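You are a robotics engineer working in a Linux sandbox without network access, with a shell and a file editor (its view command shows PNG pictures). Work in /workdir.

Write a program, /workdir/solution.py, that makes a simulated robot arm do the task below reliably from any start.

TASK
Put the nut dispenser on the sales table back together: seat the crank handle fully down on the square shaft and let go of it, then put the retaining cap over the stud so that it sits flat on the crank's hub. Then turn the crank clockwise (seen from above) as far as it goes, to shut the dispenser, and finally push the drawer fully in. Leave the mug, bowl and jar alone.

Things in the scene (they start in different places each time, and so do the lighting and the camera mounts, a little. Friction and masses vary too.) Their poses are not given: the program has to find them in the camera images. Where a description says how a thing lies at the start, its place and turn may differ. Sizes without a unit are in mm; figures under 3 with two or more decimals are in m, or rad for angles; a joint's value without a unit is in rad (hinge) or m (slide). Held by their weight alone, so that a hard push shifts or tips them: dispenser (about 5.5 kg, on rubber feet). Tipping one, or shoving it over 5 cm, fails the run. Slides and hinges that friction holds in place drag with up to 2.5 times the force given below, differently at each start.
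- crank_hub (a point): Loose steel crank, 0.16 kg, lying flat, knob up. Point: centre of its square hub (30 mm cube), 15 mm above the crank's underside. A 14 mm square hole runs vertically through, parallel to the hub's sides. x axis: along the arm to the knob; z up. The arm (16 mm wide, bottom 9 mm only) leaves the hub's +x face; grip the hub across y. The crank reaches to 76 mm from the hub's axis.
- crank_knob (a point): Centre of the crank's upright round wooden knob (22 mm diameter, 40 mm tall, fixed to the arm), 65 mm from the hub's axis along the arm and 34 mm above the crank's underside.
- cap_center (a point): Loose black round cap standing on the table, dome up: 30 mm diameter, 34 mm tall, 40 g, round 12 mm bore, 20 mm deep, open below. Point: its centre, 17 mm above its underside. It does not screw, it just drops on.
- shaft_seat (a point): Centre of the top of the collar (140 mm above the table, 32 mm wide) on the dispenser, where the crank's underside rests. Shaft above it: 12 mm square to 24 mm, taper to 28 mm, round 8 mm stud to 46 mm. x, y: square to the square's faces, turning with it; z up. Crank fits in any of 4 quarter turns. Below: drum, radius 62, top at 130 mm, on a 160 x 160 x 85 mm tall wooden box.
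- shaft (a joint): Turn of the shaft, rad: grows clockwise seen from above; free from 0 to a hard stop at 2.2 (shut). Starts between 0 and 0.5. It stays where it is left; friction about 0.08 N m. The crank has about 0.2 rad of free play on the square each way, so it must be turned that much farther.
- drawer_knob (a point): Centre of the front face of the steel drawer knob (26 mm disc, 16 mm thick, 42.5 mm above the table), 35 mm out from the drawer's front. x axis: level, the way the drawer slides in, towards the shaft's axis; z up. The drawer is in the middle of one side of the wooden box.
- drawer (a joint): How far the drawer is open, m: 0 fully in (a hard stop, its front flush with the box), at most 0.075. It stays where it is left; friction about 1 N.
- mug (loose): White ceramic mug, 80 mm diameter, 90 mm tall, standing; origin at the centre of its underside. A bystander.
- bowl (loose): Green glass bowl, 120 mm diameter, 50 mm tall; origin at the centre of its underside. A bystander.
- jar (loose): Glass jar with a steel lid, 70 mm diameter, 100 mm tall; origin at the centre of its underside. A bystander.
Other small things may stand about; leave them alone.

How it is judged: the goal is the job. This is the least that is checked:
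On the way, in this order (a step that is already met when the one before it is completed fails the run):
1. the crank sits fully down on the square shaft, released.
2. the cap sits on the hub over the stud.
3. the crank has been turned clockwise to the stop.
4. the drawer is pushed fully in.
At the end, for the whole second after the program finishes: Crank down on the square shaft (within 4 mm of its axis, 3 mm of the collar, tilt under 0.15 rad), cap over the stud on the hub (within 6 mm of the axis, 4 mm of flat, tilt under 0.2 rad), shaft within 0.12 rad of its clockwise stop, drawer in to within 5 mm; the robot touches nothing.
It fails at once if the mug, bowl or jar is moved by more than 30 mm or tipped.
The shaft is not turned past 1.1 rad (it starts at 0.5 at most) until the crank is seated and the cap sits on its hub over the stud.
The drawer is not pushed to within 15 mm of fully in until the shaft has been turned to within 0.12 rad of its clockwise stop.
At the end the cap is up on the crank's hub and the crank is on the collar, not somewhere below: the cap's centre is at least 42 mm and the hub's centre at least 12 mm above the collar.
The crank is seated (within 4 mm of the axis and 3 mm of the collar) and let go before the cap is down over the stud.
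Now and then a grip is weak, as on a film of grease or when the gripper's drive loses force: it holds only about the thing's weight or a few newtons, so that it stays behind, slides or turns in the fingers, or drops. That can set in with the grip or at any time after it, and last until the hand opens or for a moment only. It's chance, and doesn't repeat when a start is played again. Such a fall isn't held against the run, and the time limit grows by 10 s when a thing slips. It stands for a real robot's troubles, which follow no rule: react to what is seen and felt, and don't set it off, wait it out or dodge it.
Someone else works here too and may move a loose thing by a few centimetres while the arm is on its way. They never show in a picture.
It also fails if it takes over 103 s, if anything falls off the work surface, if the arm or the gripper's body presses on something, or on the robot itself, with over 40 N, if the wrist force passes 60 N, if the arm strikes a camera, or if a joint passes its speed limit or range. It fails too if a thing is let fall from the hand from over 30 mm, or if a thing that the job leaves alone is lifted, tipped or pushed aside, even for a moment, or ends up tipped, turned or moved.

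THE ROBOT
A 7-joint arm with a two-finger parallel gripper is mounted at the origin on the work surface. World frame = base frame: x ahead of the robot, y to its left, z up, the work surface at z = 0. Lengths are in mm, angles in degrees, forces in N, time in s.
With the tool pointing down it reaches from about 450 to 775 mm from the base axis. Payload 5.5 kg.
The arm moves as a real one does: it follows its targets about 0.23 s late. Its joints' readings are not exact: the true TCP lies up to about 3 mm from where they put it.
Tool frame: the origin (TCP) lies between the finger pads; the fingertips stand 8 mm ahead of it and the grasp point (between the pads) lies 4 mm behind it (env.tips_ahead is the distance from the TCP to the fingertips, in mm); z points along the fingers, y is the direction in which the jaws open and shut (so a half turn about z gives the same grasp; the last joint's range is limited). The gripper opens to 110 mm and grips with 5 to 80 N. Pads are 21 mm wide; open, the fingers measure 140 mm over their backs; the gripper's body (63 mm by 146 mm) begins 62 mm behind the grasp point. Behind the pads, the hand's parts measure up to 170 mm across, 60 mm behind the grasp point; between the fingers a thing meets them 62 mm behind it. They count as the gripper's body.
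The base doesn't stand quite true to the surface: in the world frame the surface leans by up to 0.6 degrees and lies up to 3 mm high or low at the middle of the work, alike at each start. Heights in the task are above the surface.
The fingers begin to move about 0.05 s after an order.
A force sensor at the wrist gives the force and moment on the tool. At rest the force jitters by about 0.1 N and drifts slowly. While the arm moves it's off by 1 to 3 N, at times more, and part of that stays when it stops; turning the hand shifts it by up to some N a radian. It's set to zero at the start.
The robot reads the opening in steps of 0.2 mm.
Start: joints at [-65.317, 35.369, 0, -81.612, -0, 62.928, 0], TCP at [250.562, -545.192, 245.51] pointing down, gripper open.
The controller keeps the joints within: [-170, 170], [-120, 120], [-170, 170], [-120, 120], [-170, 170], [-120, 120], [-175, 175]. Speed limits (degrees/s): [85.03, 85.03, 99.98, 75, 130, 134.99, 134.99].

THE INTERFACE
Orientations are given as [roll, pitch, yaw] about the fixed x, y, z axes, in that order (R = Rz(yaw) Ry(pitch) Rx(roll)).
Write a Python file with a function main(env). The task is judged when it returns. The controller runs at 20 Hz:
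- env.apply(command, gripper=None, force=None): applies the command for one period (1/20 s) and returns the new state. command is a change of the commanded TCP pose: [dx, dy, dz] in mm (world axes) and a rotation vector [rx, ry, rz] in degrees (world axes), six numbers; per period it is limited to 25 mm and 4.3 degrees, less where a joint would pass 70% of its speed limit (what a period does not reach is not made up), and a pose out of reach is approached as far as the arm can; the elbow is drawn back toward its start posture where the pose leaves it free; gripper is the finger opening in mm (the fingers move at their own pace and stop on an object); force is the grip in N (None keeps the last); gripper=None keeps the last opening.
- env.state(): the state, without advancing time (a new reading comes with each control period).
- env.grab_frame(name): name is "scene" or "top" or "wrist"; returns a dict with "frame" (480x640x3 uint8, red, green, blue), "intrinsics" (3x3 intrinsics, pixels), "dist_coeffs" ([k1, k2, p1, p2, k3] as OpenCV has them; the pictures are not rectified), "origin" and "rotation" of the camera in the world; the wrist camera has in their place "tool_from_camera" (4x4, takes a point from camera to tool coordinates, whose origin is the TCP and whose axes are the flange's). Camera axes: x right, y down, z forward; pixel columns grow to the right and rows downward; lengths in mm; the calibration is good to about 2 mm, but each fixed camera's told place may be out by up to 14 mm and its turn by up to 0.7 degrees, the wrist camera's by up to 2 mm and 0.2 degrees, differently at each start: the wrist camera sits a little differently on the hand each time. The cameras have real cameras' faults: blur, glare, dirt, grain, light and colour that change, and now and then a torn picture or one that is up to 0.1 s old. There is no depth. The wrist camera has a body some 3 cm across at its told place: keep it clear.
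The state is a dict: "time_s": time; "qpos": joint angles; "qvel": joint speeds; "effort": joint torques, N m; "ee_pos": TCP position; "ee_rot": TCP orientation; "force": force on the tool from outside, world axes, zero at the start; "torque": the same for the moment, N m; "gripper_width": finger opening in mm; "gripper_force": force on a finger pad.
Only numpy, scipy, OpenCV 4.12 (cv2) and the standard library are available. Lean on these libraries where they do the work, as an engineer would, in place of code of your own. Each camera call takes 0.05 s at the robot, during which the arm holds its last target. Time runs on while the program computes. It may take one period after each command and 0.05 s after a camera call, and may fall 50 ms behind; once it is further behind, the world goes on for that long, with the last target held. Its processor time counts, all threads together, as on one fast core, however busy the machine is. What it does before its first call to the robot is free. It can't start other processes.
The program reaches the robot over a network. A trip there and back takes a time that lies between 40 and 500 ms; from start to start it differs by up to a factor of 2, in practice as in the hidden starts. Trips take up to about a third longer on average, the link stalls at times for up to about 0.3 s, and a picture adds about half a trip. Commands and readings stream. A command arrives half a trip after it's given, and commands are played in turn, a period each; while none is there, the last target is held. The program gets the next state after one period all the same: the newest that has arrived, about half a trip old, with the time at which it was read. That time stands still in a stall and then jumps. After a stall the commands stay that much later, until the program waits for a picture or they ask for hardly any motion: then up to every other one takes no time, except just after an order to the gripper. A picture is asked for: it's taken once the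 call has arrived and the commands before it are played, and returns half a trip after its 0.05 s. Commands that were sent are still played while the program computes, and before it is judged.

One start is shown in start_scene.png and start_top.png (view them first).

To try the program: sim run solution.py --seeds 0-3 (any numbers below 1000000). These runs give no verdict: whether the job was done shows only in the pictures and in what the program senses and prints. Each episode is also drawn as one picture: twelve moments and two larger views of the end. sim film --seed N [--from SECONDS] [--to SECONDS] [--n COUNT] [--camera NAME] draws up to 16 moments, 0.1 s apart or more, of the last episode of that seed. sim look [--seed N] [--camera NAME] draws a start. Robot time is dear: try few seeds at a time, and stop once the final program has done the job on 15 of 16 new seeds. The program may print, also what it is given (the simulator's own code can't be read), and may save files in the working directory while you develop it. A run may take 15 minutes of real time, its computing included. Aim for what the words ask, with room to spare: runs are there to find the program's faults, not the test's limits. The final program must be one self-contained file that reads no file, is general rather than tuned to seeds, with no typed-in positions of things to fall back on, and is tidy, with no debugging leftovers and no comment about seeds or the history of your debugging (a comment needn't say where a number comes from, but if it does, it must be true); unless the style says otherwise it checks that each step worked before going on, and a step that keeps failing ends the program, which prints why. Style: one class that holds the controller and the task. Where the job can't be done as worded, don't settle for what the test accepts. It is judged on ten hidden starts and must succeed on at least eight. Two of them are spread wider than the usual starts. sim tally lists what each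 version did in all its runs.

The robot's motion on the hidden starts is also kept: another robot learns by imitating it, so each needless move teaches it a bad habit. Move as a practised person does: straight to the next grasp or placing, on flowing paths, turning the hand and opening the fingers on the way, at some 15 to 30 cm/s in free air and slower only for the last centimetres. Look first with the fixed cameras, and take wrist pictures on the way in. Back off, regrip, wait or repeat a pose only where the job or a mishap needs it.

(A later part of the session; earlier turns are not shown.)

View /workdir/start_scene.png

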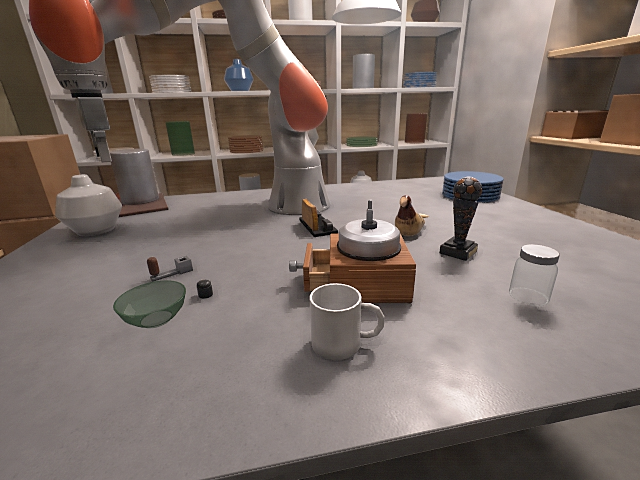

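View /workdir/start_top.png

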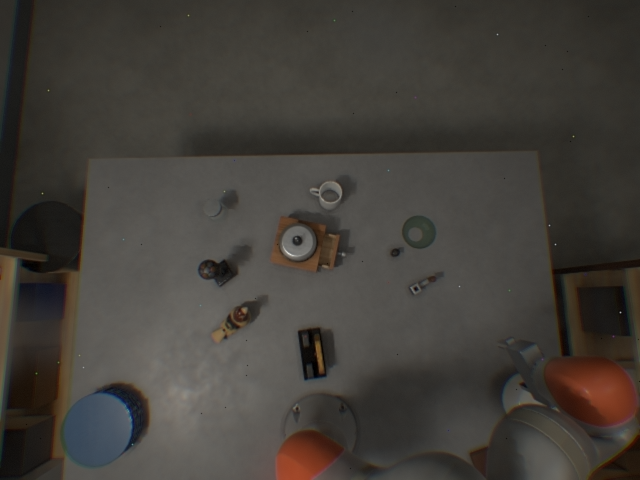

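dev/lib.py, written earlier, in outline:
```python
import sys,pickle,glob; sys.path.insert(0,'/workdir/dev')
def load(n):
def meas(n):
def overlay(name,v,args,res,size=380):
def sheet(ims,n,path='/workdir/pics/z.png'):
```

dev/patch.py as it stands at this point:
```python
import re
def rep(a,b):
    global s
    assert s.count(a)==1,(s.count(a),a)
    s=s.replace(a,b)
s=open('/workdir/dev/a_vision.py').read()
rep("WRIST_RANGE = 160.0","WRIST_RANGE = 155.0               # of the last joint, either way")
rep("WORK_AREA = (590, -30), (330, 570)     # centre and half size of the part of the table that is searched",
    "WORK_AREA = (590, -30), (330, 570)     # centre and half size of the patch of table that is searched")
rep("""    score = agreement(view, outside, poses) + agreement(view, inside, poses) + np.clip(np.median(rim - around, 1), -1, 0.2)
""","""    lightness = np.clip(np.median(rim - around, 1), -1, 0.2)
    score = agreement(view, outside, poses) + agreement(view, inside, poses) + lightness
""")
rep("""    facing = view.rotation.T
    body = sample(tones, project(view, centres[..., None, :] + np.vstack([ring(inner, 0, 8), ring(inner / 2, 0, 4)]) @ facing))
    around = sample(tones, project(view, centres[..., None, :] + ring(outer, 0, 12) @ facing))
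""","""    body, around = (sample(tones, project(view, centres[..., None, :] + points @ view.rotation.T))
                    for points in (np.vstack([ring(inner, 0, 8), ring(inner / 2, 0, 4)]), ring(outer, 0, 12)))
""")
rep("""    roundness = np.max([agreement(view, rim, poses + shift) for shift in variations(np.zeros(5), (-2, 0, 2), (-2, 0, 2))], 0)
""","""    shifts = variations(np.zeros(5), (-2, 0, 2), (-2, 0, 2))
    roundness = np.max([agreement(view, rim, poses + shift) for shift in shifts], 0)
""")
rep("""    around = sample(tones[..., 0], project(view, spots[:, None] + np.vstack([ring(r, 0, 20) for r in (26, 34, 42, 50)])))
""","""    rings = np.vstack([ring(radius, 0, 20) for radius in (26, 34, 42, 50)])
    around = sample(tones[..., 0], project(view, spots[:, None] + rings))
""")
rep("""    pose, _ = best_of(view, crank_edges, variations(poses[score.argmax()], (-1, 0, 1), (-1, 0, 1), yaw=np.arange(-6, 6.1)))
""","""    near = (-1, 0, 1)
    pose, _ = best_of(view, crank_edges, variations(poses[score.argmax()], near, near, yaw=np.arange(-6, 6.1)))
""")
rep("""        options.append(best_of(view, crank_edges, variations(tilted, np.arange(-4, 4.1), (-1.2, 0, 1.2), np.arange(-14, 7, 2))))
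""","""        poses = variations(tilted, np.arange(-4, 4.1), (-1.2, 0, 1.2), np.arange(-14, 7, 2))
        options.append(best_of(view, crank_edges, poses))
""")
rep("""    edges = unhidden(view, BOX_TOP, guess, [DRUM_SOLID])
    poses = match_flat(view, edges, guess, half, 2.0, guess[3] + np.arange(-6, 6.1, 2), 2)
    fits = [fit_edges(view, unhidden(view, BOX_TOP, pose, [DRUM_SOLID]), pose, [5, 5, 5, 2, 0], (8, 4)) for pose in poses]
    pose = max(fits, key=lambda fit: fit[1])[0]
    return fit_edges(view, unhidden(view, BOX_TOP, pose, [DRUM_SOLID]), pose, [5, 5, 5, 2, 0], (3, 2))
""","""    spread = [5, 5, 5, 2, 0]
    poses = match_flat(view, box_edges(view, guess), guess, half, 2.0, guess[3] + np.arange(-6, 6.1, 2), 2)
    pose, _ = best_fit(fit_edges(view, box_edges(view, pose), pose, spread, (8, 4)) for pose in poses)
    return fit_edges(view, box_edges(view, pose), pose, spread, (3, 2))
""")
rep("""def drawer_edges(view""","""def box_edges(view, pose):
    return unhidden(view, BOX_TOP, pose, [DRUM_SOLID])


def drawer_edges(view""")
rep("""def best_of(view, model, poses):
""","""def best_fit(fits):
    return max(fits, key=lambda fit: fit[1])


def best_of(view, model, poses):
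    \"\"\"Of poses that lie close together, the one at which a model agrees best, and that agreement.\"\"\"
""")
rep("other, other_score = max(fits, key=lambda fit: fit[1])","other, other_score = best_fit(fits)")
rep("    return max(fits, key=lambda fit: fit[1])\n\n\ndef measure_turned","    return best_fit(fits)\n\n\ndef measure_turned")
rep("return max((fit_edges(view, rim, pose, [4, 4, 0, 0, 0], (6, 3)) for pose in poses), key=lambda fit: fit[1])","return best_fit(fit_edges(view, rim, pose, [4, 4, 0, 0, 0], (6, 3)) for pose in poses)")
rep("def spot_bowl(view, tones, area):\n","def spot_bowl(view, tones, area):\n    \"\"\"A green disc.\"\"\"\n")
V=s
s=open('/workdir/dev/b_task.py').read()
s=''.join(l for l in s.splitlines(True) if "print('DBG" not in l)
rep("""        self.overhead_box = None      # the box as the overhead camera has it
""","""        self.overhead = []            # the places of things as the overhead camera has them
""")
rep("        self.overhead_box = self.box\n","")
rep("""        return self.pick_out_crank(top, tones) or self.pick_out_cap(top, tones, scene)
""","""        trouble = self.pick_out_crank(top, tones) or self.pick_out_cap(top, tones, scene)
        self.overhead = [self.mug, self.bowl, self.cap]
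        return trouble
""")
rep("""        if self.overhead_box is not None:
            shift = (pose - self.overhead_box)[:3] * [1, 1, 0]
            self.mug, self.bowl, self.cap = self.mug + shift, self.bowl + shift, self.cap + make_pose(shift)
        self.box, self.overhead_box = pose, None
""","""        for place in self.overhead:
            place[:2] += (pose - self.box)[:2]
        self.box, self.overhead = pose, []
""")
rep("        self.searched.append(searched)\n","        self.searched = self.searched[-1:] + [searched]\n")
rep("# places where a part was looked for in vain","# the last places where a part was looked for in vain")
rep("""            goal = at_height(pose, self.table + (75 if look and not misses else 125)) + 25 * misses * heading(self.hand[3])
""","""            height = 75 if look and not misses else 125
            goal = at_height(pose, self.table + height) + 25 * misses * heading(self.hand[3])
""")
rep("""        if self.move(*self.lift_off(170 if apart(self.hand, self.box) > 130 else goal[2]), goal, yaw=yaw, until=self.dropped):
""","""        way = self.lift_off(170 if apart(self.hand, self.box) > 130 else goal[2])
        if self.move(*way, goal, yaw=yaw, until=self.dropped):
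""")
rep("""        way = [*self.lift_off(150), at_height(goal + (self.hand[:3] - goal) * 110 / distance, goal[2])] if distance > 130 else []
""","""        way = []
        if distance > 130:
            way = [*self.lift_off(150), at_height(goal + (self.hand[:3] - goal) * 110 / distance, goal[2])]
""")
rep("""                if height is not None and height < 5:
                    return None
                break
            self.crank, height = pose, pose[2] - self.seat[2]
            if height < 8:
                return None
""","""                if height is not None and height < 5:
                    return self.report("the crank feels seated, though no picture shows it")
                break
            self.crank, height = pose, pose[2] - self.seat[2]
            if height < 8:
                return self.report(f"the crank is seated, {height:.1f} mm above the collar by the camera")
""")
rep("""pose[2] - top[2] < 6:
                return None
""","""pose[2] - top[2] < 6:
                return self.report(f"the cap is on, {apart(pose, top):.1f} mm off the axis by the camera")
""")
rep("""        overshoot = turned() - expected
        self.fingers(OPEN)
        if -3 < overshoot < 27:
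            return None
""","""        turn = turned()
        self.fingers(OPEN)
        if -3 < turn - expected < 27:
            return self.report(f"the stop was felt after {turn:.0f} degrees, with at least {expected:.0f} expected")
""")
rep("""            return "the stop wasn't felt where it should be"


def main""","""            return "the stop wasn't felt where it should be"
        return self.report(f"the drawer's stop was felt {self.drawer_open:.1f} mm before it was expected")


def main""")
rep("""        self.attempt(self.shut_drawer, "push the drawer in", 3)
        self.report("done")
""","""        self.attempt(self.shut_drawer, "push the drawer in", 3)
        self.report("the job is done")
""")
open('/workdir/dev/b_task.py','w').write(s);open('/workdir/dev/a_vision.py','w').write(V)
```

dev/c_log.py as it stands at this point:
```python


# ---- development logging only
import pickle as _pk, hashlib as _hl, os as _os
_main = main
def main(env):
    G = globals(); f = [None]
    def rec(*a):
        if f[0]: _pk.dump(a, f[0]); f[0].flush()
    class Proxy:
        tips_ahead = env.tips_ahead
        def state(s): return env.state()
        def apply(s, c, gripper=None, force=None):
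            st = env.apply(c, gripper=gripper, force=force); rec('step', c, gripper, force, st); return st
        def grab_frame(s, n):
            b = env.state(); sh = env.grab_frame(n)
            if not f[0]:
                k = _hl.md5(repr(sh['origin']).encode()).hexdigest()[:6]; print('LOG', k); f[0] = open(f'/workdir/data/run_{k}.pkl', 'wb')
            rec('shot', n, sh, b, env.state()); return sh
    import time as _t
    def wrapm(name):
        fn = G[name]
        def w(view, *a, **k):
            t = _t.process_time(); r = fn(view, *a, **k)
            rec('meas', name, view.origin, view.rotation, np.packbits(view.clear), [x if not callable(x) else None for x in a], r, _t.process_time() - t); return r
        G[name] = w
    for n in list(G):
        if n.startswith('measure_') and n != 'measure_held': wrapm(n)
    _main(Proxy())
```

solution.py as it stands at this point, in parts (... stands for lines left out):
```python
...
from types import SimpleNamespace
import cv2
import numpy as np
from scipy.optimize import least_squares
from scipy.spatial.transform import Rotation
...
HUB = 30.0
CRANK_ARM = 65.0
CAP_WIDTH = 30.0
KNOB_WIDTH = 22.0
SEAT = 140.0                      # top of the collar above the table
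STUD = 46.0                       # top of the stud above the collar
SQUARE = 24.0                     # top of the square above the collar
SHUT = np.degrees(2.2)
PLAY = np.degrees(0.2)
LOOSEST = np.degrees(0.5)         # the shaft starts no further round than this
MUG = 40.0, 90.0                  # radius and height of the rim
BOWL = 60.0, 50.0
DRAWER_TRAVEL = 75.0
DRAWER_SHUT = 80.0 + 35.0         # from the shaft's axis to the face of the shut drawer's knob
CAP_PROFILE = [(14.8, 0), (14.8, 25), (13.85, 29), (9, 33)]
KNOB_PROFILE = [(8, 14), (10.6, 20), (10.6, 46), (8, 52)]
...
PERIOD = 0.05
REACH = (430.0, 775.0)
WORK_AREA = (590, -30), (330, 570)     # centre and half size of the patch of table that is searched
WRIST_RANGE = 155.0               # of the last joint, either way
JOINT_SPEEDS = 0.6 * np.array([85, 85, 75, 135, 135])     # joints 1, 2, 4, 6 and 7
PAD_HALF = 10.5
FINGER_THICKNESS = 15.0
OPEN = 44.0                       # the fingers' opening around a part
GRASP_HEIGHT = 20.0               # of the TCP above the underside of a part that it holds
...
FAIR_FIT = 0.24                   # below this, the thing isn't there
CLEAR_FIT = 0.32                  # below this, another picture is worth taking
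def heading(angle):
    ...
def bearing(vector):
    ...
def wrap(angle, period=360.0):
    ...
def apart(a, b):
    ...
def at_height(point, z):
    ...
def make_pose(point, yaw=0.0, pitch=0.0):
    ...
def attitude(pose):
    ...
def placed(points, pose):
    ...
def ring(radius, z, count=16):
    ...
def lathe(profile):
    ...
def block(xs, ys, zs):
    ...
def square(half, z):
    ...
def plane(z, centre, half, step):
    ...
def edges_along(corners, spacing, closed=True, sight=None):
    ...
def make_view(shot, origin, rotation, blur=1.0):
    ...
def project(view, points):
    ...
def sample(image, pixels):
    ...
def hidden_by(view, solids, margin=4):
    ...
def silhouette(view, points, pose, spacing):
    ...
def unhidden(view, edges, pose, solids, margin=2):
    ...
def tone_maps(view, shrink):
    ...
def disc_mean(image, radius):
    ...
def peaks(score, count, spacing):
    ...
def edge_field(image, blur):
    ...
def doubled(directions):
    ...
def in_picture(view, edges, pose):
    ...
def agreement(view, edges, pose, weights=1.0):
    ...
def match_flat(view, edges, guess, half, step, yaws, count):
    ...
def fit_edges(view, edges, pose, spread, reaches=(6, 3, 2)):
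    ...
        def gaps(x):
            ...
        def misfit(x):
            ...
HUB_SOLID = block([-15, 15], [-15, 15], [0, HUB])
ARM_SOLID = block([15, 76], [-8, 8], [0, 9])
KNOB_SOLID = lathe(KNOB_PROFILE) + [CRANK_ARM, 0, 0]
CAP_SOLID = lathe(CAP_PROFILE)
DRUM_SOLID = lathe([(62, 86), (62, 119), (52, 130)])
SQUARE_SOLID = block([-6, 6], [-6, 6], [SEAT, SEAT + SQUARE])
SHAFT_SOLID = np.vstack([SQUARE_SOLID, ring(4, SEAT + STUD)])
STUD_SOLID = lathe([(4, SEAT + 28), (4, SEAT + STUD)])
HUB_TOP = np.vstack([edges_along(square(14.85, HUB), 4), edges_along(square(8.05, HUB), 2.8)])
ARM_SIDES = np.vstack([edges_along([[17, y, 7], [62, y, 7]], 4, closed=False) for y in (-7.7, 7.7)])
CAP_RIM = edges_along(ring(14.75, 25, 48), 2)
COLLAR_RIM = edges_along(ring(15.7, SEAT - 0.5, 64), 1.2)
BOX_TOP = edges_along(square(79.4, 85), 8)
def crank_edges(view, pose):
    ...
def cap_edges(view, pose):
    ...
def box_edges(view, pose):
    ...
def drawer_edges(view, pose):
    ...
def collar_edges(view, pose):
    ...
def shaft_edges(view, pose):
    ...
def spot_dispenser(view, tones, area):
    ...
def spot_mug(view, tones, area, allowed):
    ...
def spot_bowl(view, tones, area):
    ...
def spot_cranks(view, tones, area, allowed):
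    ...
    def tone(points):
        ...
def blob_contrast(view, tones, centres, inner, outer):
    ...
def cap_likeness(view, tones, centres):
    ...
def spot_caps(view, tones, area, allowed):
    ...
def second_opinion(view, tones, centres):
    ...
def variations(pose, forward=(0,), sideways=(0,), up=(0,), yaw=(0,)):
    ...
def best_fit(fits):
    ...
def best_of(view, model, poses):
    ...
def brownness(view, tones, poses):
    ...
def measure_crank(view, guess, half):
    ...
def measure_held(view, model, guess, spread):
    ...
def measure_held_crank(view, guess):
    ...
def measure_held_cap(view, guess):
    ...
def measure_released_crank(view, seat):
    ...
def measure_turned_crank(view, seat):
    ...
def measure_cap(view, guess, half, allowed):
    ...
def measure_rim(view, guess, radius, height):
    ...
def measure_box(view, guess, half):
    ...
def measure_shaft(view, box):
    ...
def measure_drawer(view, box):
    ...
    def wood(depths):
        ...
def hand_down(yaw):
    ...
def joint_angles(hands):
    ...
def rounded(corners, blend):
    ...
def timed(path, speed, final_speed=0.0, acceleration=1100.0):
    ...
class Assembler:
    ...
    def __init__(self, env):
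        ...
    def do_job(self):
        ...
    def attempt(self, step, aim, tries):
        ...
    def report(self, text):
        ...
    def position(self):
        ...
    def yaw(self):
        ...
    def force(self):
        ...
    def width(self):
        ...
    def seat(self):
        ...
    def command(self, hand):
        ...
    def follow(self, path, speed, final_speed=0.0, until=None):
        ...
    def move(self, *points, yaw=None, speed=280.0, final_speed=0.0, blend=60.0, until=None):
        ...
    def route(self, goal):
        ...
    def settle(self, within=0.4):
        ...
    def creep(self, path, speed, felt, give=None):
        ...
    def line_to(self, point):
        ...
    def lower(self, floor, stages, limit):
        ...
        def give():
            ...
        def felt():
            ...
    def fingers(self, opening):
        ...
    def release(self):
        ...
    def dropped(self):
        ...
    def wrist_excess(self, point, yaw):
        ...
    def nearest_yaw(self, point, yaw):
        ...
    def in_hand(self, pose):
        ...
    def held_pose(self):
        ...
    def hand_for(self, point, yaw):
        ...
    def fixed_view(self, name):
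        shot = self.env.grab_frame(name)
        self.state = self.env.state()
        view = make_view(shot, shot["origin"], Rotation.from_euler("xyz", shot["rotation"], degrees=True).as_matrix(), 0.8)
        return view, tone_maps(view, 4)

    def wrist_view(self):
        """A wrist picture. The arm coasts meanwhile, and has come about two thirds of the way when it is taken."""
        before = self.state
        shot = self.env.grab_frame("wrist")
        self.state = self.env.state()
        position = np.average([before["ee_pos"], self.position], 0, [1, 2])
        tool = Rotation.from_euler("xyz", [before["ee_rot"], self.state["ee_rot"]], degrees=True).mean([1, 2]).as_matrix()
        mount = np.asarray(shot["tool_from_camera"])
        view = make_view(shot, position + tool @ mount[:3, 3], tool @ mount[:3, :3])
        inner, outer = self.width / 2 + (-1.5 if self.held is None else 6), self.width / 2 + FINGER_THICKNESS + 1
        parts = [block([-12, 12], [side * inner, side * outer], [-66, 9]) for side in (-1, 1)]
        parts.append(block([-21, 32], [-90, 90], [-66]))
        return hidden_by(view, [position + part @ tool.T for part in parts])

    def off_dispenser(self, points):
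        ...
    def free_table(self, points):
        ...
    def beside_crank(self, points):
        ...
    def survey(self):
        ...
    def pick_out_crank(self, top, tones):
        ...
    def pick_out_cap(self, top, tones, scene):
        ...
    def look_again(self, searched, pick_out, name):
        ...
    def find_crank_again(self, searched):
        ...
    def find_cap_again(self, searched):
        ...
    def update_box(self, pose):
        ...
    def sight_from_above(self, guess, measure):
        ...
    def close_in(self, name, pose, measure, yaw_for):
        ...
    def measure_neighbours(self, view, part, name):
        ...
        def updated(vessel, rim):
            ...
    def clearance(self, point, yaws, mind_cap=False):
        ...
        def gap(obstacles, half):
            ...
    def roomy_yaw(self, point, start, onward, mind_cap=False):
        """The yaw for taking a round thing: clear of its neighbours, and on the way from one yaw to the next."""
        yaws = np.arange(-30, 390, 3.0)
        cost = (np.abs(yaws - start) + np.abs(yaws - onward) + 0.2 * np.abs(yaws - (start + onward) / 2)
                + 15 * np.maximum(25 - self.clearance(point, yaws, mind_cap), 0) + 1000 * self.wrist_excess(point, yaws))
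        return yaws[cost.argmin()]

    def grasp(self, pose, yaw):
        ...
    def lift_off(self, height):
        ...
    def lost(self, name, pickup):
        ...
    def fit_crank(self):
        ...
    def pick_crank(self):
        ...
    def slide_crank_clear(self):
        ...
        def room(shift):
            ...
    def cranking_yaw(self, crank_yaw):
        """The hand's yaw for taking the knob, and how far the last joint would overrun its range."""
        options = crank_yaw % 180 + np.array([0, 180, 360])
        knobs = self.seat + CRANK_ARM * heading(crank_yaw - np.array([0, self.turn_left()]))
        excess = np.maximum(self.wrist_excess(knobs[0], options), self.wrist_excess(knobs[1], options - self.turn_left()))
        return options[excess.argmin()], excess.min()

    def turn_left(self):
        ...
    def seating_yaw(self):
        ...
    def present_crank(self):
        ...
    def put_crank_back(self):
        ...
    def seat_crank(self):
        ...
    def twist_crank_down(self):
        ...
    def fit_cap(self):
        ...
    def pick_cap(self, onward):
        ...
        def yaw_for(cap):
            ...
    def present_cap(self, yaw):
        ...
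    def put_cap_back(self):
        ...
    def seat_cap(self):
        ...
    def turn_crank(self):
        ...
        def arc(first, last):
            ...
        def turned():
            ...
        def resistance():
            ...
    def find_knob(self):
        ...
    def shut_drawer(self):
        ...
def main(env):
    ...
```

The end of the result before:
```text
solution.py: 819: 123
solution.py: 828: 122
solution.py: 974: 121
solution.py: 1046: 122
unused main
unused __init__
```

```bash
cd /workdir && awk 'length>120' solution.py; cat > dev/patch.py <<'E'
import re
def rep(a,b):
    global s
    assert s.count(a)==1,(s.count(a),a)
    s=s.replace(a,b)
s=open('/workdir/dev/b_task.py').read()
s=re.sub(r'^( +)return (self\.report\(.*\))$',r'\1\2\n\1return None',s,flags=re.M)
rep("""        view = make_view(shot, shot["origin"], Rotation.from_euler("xyz", shot["rotation"], degrees=True).as_matrix(), 0.8)
""","""        rotation = Rotation.from_euler("xyz", shot["rotation"], degrees=True).as_matrix()
        view = make_view(shot, shot["origin"], rotation, 0.8)
""")
rep("""        tool = Rotation.from_euler("xyz", [before["ee_rot"], self.state["ee_rot"]], degrees=True).mean([1, 2]).as_matrix()
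""","""        turns = Rotation.from_euler("xyz", [before["ee_rot"], self.state["ee_rot"]], degrees=True)
        tool = turns.mean([1, 2]).as_matrix()
""")
rep("""        cost = (np.abs(yaws - start) + np.abs(yaws - onward) + 0.2 * np.abs(yaws - (start + onward) / 2)
                + 15 * np.maximum(25 - self.clearance(point, yaws, mind_cap), 0) + 1000 * self.wrist_excess(point, yaws))
        return yaws[cost.argmin()]
""","""        turning = np.abs(yaws - start) + np.abs(yaws - onward) + 0.2 * np.abs(yaws - (start + onward) / 2)
        crowding = np.maximum(25 - self.clearance(point, yaws, mind_cap), 0)
        return yaws[(turning + 15 * crowding + 1000 * self.wrist_excess(point, yaws)).argmin()]
""")
rep("""        excess = np.maximum(self.wrist_excess(knobs[0], options), self.wrist_excess(knobs[1], options - self.turn_left()))
""","""        excess = np.maximum(self.wrist_excess(knobs[0], options),
                            self.wrist_excess(knobs[1], options - self.turn_left()))
""")
open('/workdir/dev/b_task.py','w').write(s)
E
python3 dev/patch.py && cat dev/a_vision.py dev/b_task.py > solution.py && awk 'length>120' solution.py
cat > dev/d_fault.py <<'E'

# ---- development only: faults put in on purpose, to exercise the recoveries
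def _once(name, fn, times=1):
    orig = getattr(Assembler, name); n = [0]
    def w(self, *a, **k):
        n[0] += 1
        return fn(self, orig, *a, **k) if n[0] == times else orig(self, *a, **k)
    setattr(Assembler, name, w)
def _let_go(height):
    def f(self, orig, *a):
        cmd = self.command; z0 = self.hand[2]; left = [8]
        def c(h):
            if left[0] and h[2] - z0 > height:
                left[0] -= 1; self.opening = 33 if left[0] else 0
            cmd(h)
        self.command = c; print('FAULT let go', orig.__name__)
        try: return orig(self, *a)
        finally: del self.command
    return f
def _wrong_turn(self, orig):
    print('FAULT wrong turn', self.shaft_turn); self.shaft_turn += 22 if self.shaft_turn < 14 else -22; return orig(self)
def _lose_knob(self, orig):
    fol = self.follow; print('FAULT short turn')
    def f(path, speed, final=0.0, until=None):
        if speed == 100: fol(path[:45], speed); self.settle(2); return True
        return fol(path, speed, final, until)
    self.follow = f
    try: return orig(self)
    finally: del self.follow
def _miss_stud(self, orig):
    print('FAULT off the stud'); self.held = self.held + [9, 0, 0, 0, 0]; return orig(self)
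def _weak(self, orig):
    print('FAULT light grip'); self.grip = 5; return orig(self)
def _wrong_cap(self, orig, *a):
    print('FAULT cap misplaced'); self.cap = self.cap + [-130, -110, 0, 0, 0]; return orig(self, *a)
E
cat > dev/gof.sh <<'E'
#!/bin/bash
cd /workdir; cat dev/a_vision.py dev/b_task.py > solution.py; (cat solution.py dev/d_fault.py; echo "$2"; cat dev/c_log.py) > dev/fault.py
sim run dev/fault.py --seeds $1 | tee data/last.txt | grep -v -e '^  printed' -e LOG; cat data/last.txt >> data/all.txt
python3 - <<'P'
import re,os
t=open('/workdir/data/last.txt').read()
for s,k in re.findall(r'seed (\d+): .*?LOG (\w{6})',t,re.S):
    n=0
    while os.path.exists(f'/workdir/data/s{s}_{n}.pkl'): n+=1
    os.rename(f'/workdir/data/run_{k}.pkl',f'/workdir/data/s{s}_{n}.pkl')
P
E
chmod +x dev/gof.sh
dev/gof.sh 106 "_once('present_crank',_let_go(-1)); _once('seat_crank',_wrong_turn); _once('present_cap',_let_go(-1)); _once('turn_crank',_lose_knob)"
dev/gof.sh 107 "_once('present_crank',_weak); _once('pick_cap',_wrong_cap); _once('seat_cap',_miss_stud)"
```

```text
        view = make_view(shot, shot["origin"], Rotation.from_euler("xyz", shot["rotation"], degrees=True).as_matrix(), 0.8)
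        tool = Rotation.from_euler("xyz", [before["ee_rot"], self.state["ee_rot"]], degrees=True).mean([1, 2]).as_matrix()
                + 15 * np.maximum(25 - self.clearance(point, yaws, mind_cap), 0) + 1000 * self.wrist_excess(point, yaws))
        excess = np.maximum(self.wrist_excess(knobs[0], options), self.wrist_excess(knobs[1], options - self.turn_left()))
seed 106: ran (51.48 s, 0.68 s of it while the program computed)
  peaks (forces smoothed over 0.04 s; joint_speed as a share of its limit): {'wrist_N': 19.78, 'joint_speed': 0.55}
    FAULT let go present_crank
      6.2 s  trying to seat the crank: it slipped out of the fingers
    FAULT wrong turn 24.797554475470285
     15.1 s  the crank has caught on the square, twisting it
     18.6 s  the crank is seated, 0.6 mm above the collar by the camera
    FAULT let go present_cap
     23.8 s  trying to put the cap on: it slipped out of the fingers
     33.1 s  the cap is on, 0.6 mm off the axis by the camera
    FAULT short turn
     38.3 s  trying to turn the crank to its stop: the stop wasn't felt where it should be
     43.3 s  the stop was felt after 87 degrees, with at least 69 expected
     50.0 s  the drawer's stop was felt 1.7 mm before it was expected
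     50.0 s  the job is done
seed 106 drawn, picture: /workdir/pics/film_61_106.png
1 run
seed 107: ran (53.18 s, 1.06 s of it while the program computed)
  peaks (forces smoothed over 0.04 s; joint_speed as a share of its limit): {'wrist_N': 24.31, 'joint_speed': 0.57}
    FAULT light grip
     12.1 s  the crank is seated, -0.3 mm above the collar by the camera
    FAULT cap misplaced
     18.0 s  trying to put the cap on: it wasn't where it was expected
    FAULT off the stud
     31.9 s  trying to put the cap on: it came down on the stud
     41.3 s  the cap is on, 0.2 mm off the axis by the camera
     45.9 s  the stop was felt after 136 degrees, with at least 122 expected
     51.8 s  the drawer's stop was felt 0.8 mm before it was expected
     51.8 s  the job is done
seed 107 drawn, picture: /workdir/pics/film_62_107.png
1 run
```

```bash
cd /workdir && cat >> dev/d_fault.py <<'E'
def _edge_grasp(self, orig, pose, yaw):
    print('FAULT edge grasp'); self.grip = 5
    return orig(self, pose - make_pose(17 * heading(pose[3])), yaw)
E
dev/gof.sh 108 "_once('grasp',_edge_grasp); _once('present_cap',_let_go(135))"
dev/gof.sh 109 "_once('present_crank',_let_go(150))"
```

```text
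seed 108: ran (79.63 s, 2.33 s of it while the program computed)
  peaks (forces smoothed over 0.04 s; joint_speed as a share of its limit): {'wrist_N': 24.95, 'joint_speed': 0.56}; upsets: ['crank was moved 27 mm at 2.1 s']
    FAULT edge grasp
     14.8 s  trying to seat the crank: it has turned or slid in the fingers
     25.8 s  the crank is seated, -0.3 mm above the collar by the camera
    FAULT let go present_cap
     31.4 s  trying to put the cap on: it slipped out of the fingers
     44.3 s  trying to put the cap on: it came down on the stud
     55.4 s  trying to put the cap on: it came down on the stud
     66.8 s  trying to put the cap on: it came down on the stud
     78.1 s  trying to put the cap on: it came down on the stud
     78.1 s  stopping: could not put the cap on: it came down on the stud
seed 108 drawn, picture: /workdir/pics/film_63_108.png
1 run
seed 109: ran (43.03 s, 0.91 s of it while the program computed)
  peaks (forces smoothed over 0.04 s; joint_speed as a share of its limit): {'wrist_N': 25.44, 'joint_speed': 0.56}
    FAULT let go present_crank
      5.9 s  trying to seat the crank: it slipped out of the fingers
     19.2 s  the crank is seated, 0.4 mm above the collar by the camera
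     30.1 s  the cap is on, 0.6 mm off the axis by the camera
     35.3 s  the stop was felt after 134 degrees, with at least 119 expected
     41.3 s  the drawer's stop was felt 0.9 mm before it was expected
     41.3 s  the job is done
seed 109 drawn, picture: /workdir/pics/film_64_109.png
1 run
```

```bash
cd /workdir && sim film --seed 108 --from 8 --to 16 --n 12; sim film --seed 108 --from 30.5 --to 45 --n 16; rm -f pics/z.png; cat dev/ov.py; OMP_NUM_THREADS=1 python3 dev/ov.py cap 300 108; sim tally | tail -6
```

View /workdir/pics/z.png

```text
picture: /workdir/pics/part_1_108.png
picture: /workdir/pics/part_2_108.png
exec(open('/workdir/dev/lib.py').read())
ims=[];pat=sys.argv[1].split(',');size=int(sys.argv[2])
for n in sys.argv[3:]:
    for name,v,a,r,t in meas(n):
        if any(p in name for p in pat):
            im=overlay(name,v,a,r,size);cv2.putText(im,n,(4,size-6),0,.5,(255,255,0),2);ims.append(im)
            if len(sys.argv)==4: print(name,r,round(t,3))
sheet(ims,1920//size)
measure_cap (array([ 533.32, -215.62,   -1.69,    0.  ,    0.  ]), 0.5497304403196585) 0.032
measure_cap (array([ 532.33, -216.18,   -1.69,    0.  ,    0.  ]), 0.5003634474370072) 0.035
measure_cap (array([ 539.82, -137.45,   -1.69,    0.  ,    0.  ]), 0.38204226238975175) 0.069
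measure_cap (array([ 544.  , -143.47,   -1.69,    0.  ,    0.  ]), 0.30440380574821596) 0.036
measure_cap (array([ 546.73, -143.27,   -1.69,    0.  ,    0.  ]), 0.31427819975671845) 0.033
measure_held_cap (array([505.32,  86.18, 206.52,  77.33,   0.  ]), 0.22883454563460706) 0.06
measure_held_cap (array([505.41,  86.58, 206.15,  77.34,   0.  ]), 0.21915152108124678) 0.049
measure_held_cap (array([506.17,  87.25, 207.07,  77.34,   0.  ]), 0.23352494769367566) 0.043
measure_cap (array([ 548.26, -144.42,   -1.69,    0.  ,    0.  ]), 0.3983744413689638) 0.039
measure_cap (array([ 547.3 , -149.3 ,   -1.69,    0.  ,    0.  ]), 0.3001064896662075) 0.036
measure_held_cap (array([506.18,  85.15, 206.18,  77.34,   0.  ]), 0.25223203859181975) 0.044
measure_held_cap (array([507.61,  85.79, 205.89,  77.34,   0.  ]), 0.2443547682282686) 0.061
measure_held_cap (array([507.62,  86.08, 206.34,  77.34,   0.  ]), 0.23372632984198458) 0.056
measure_cap (array([ 550.79, -141.18,   -1.69,    0.  ,    0.  ]), 0.2642156725994188) 0.028
measure_cap (array([ 548.62, -149.98,   -1.69,    0.  ,    0.  ]), 0.30972786889543436) 0.043
measure_held_cap (array([505.31,  84.8 , 205.39,  77.34,   0.  ]), 0.3122886055487006) 0.053
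measure_held_cap (array([505.35,  85.1 , 205.64,  77.34,   0.  ]), 0.28875738154674896) 0.059
measure_held_cap (array([505.31,  85.17, 205.65,  77.34,   0.  ]), 0.2810374779448026) 0.066
measure_cap (array([ 551.68, -141.64,   -1.69,    0.  ,    0.  ]), 0.277348979154458) 0.032
measure_cap (array([ 549.66, -149.91,   -1.69,    0.  ,    0.  ]), 0.29653393274516493) 0.036
measure_held_cap (array([507.85,  86.14, 205.72,  77.34,   0.  ]), 0.2468857588961706) 0.052
measure_held_cap (array([507.59,  86.49, 205.83,  77.34,   0.  ]), 0.25382449461335704) 0.056
measure_held_cap (array([507.8 ,  86.51, 205.75,  77.34,   0.  ]), 0.2431129126658311) 0.063
version 10, dev/run.py: 8 runs, on seeds 75,79,100-105; peak wrist force 26 N, highest fall 0 mm, largest shift of a thing to be left alone 0 mm
version 11, dev/fault.py: 1 runs, on seeds 106; peak wrist force 20 N, highest fall 0 mm, largest shift of a thing to be left alone 0 mm
version 12, dev/fault.py: 1 runs, on seeds 107; peak wrist force 24 N, highest fall 1 mm, largest shift of a thing to be left alone 0 mm
version 13, dev/fault.py: 1 runs, on seeds 108; peak wrist force 25 N, highest fall 52 mm, largest shift of a thing to be left alone 0 mm
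version 14, dev/fault.py: 1 runs, on seeds 109; peak wrist force 25 N, highest fall 88 mm, largest shift of a thing to be left alone 0 mm
The program as it stands hasn't run.
```

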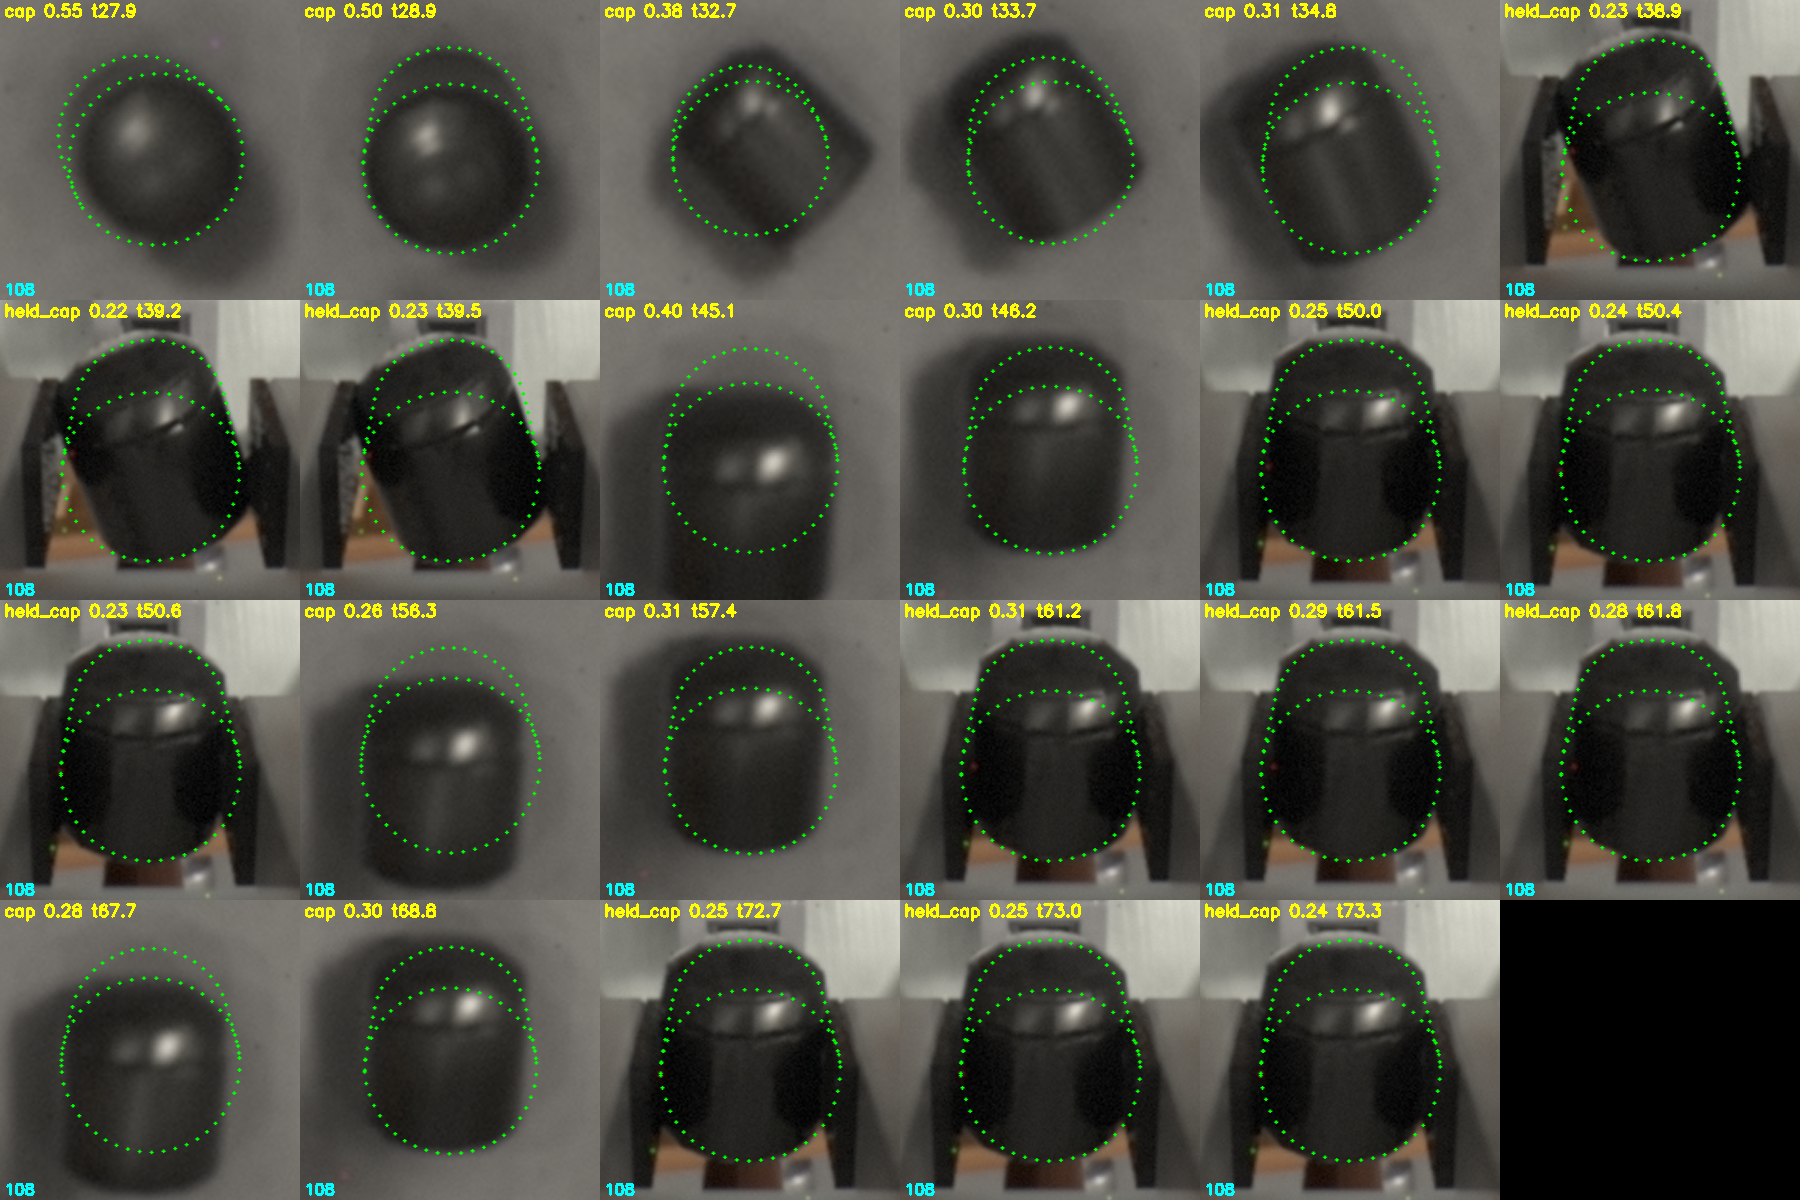

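View /workdir/pics/part_1_108.png

```bash
cd /workdir/dev && python3 -c "
from lib import *
for r in load('108'):
    if r[0]=='shot' and r[1]=='wrist': print(np.array(r[2]['tool_from_camera'])); break
for n,v,a,r,t in meas('108'):
    if 'crank' in n: print(n,r)
import glob
for f in sorted(glob.glob('/workdir/data/s10[0-9]_*.pkl')+glob.glob('/workdir/data/s[5-9][0-9]_*.pkl')):
    print(f[-12:],[(n[8:],round(r[1],2)) for n,v,a,r,t in meas(f) if 'cap' in n][:6])
"
```

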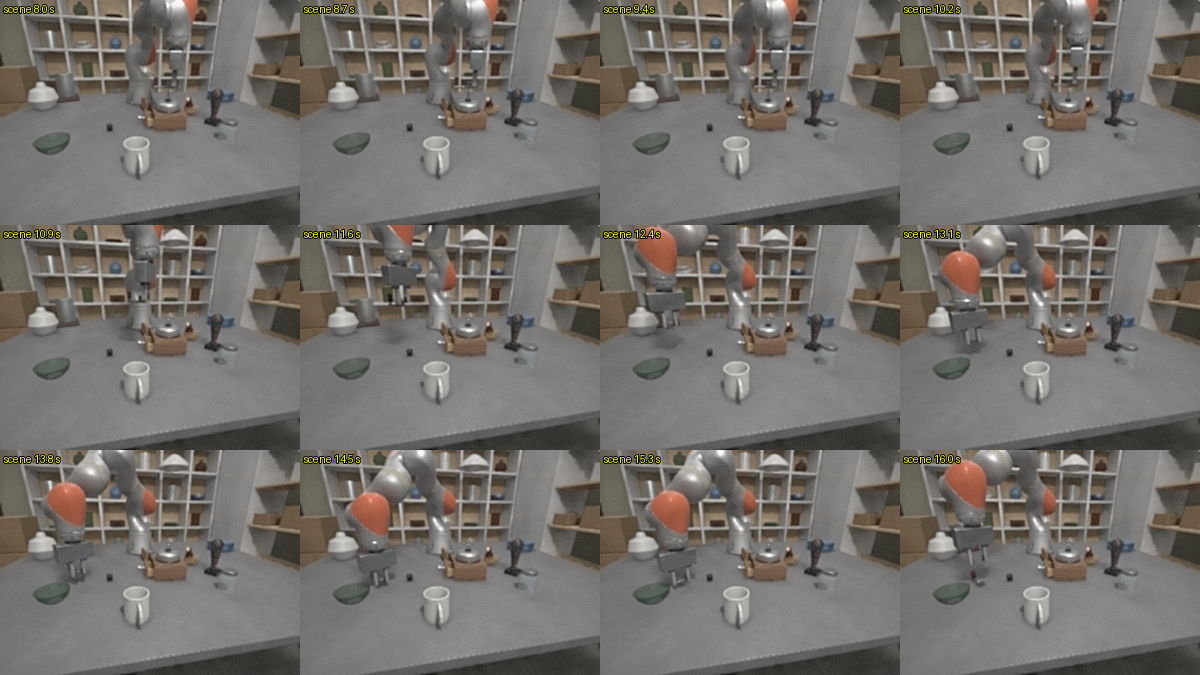

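```text
[[   0.      0.97    0.26  -64.89]
 [  -1.      0.      0.      0.72]
 [  -0.     -0.26    0.97 -128.81]
 [   0.      0.      0.      1.  ]]
measure_crank (array([ 571.73, -339.39,    1.24,  216.99,    0.  ]), 0.5105718124580766)
measure_crank (array([ 578.53, -335.78,    1.52,  217.11,    0.  ]), 0.5341345494869069)
measure_held_crank (array([558.55, 111.48, 218.67, 251.29,  68.03]), 0.3093597292175576)
measure_held_crank (array([558.73, 114.09, 209.78, 251.29,  64.57]), 0.29945614398649845)
measure_held_crank (array([558.73, 114.02, 209.96, 251.28,  64.55]), 0.3052705366642824)
measure_crank (array([ 565.43, -344.98,   -0.99,  216.54,    0.  ]), 0.592216528733305)
measure_crank (array([ 565.45, -345.44,    1.31,  216.89,    0.  ]), 0.523985268352861)
measure_held_crank (array([553.7 ,  97.57, 202.14, 251.26,   0.04]), 0.633611844830383)
measure_released_crank (array([506.68,  89.18, 136.22, 257.33,   0.  ]), 0.5957190751566839)
a/s100_0.pkl [('cap', 0.49), ('cap', 0.51), ('held_cap', 0.43), ('held_cap', 0.64)]
a/s101_0.pkl [('cap', 0.55), ('cap', 0.57), ('held_cap', 0.56), ('held_cap', 0.63)]
a/s102_0.pkl [('cap', 0.51), ('cap', 0.61), ('held_cap', 0.39), ('held_cap', 0.58)]
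a/s103_0.pkl [('cap', 0.49), ('cap', 0.46), ('held_cap', 0.43), ('held_cap', 0.6)]
a/s104_0.pkl [('cap', 0.47), ('cap', 0.49), ('held_cap', 0.44), ('held_cap', 0.66)]
a/s105_0.pkl [('cap', 0.4), ('cap', 0.43), ('cap', 0.51), ('held_cap', 0.49), ('held_cap', 0.66)]
a/s106_0.pkl [('cap', 0.41), ('cap', 0.52), ('cap', 0.71), ('cap', 0.6), ('cap', 0.64), ('cap', 0.6)]
a/s107_0.pkl [('cap', 0.36), ('cap', 0.09), ('cap', 0.15), ('cap', 0.13), ('cap', 0.51), ('cap', 0.38)]
a/s108_0.pkl [('cap', 0.55), ('cap', 0.5), ('cap', 0.38), ('cap', 0.3), ('cap', 0.31), ('held_cap', 0.23)]
a/s109_0.pkl [('cap', 0.44), ('cap', 0.58), ('held_cap', 0.45), ('held_cap', 0.64)]
ta/s59_0.pkl [('cap', 0.56), ('cap', 0.52), ('held_cap', 0.51), ('held_cap', 0.66)]
ta/s66_0.pkl [('cap', 0.43), ('cap', np.float32(0.46)), ('held_cap', 0.32), ('held_cap', 0.31), ('held_cap', 0.32), ('held_cap', 0.71)]
ta/s75_0.pkl []
ta/s75_1.pkl []
ta/s75_2.pkl [('cap', 0.56), ('cap', 0.65), ('held_cap', 0.51), ('held_cap', 0.74)]
ta/s76_0.pkl [('cap', 0.47), ('cap', 0.52), ('held_cap', 0.47), ('held_cap', 0.66)]
ta/s79_0.pkl [('cap', 0.09), ('cap', 0.19), ('cap', 0.16)]
ta/s79_1.pkl [('cap', 0.09), ('cap', 0.16), ('cap', 0.19)]
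ta/s79_2.pkl [('cap', np.float32(0.36)), ('cap', 0.53), ('cap', 0.52), ('held_cap', 0.55), ('held_cap', 0.71)]
ta/s90_0.pkl [('cap', 0.47), ('cap', 0.4), ('held_cap', 0.47), ('held_cap', 0.65)]
```

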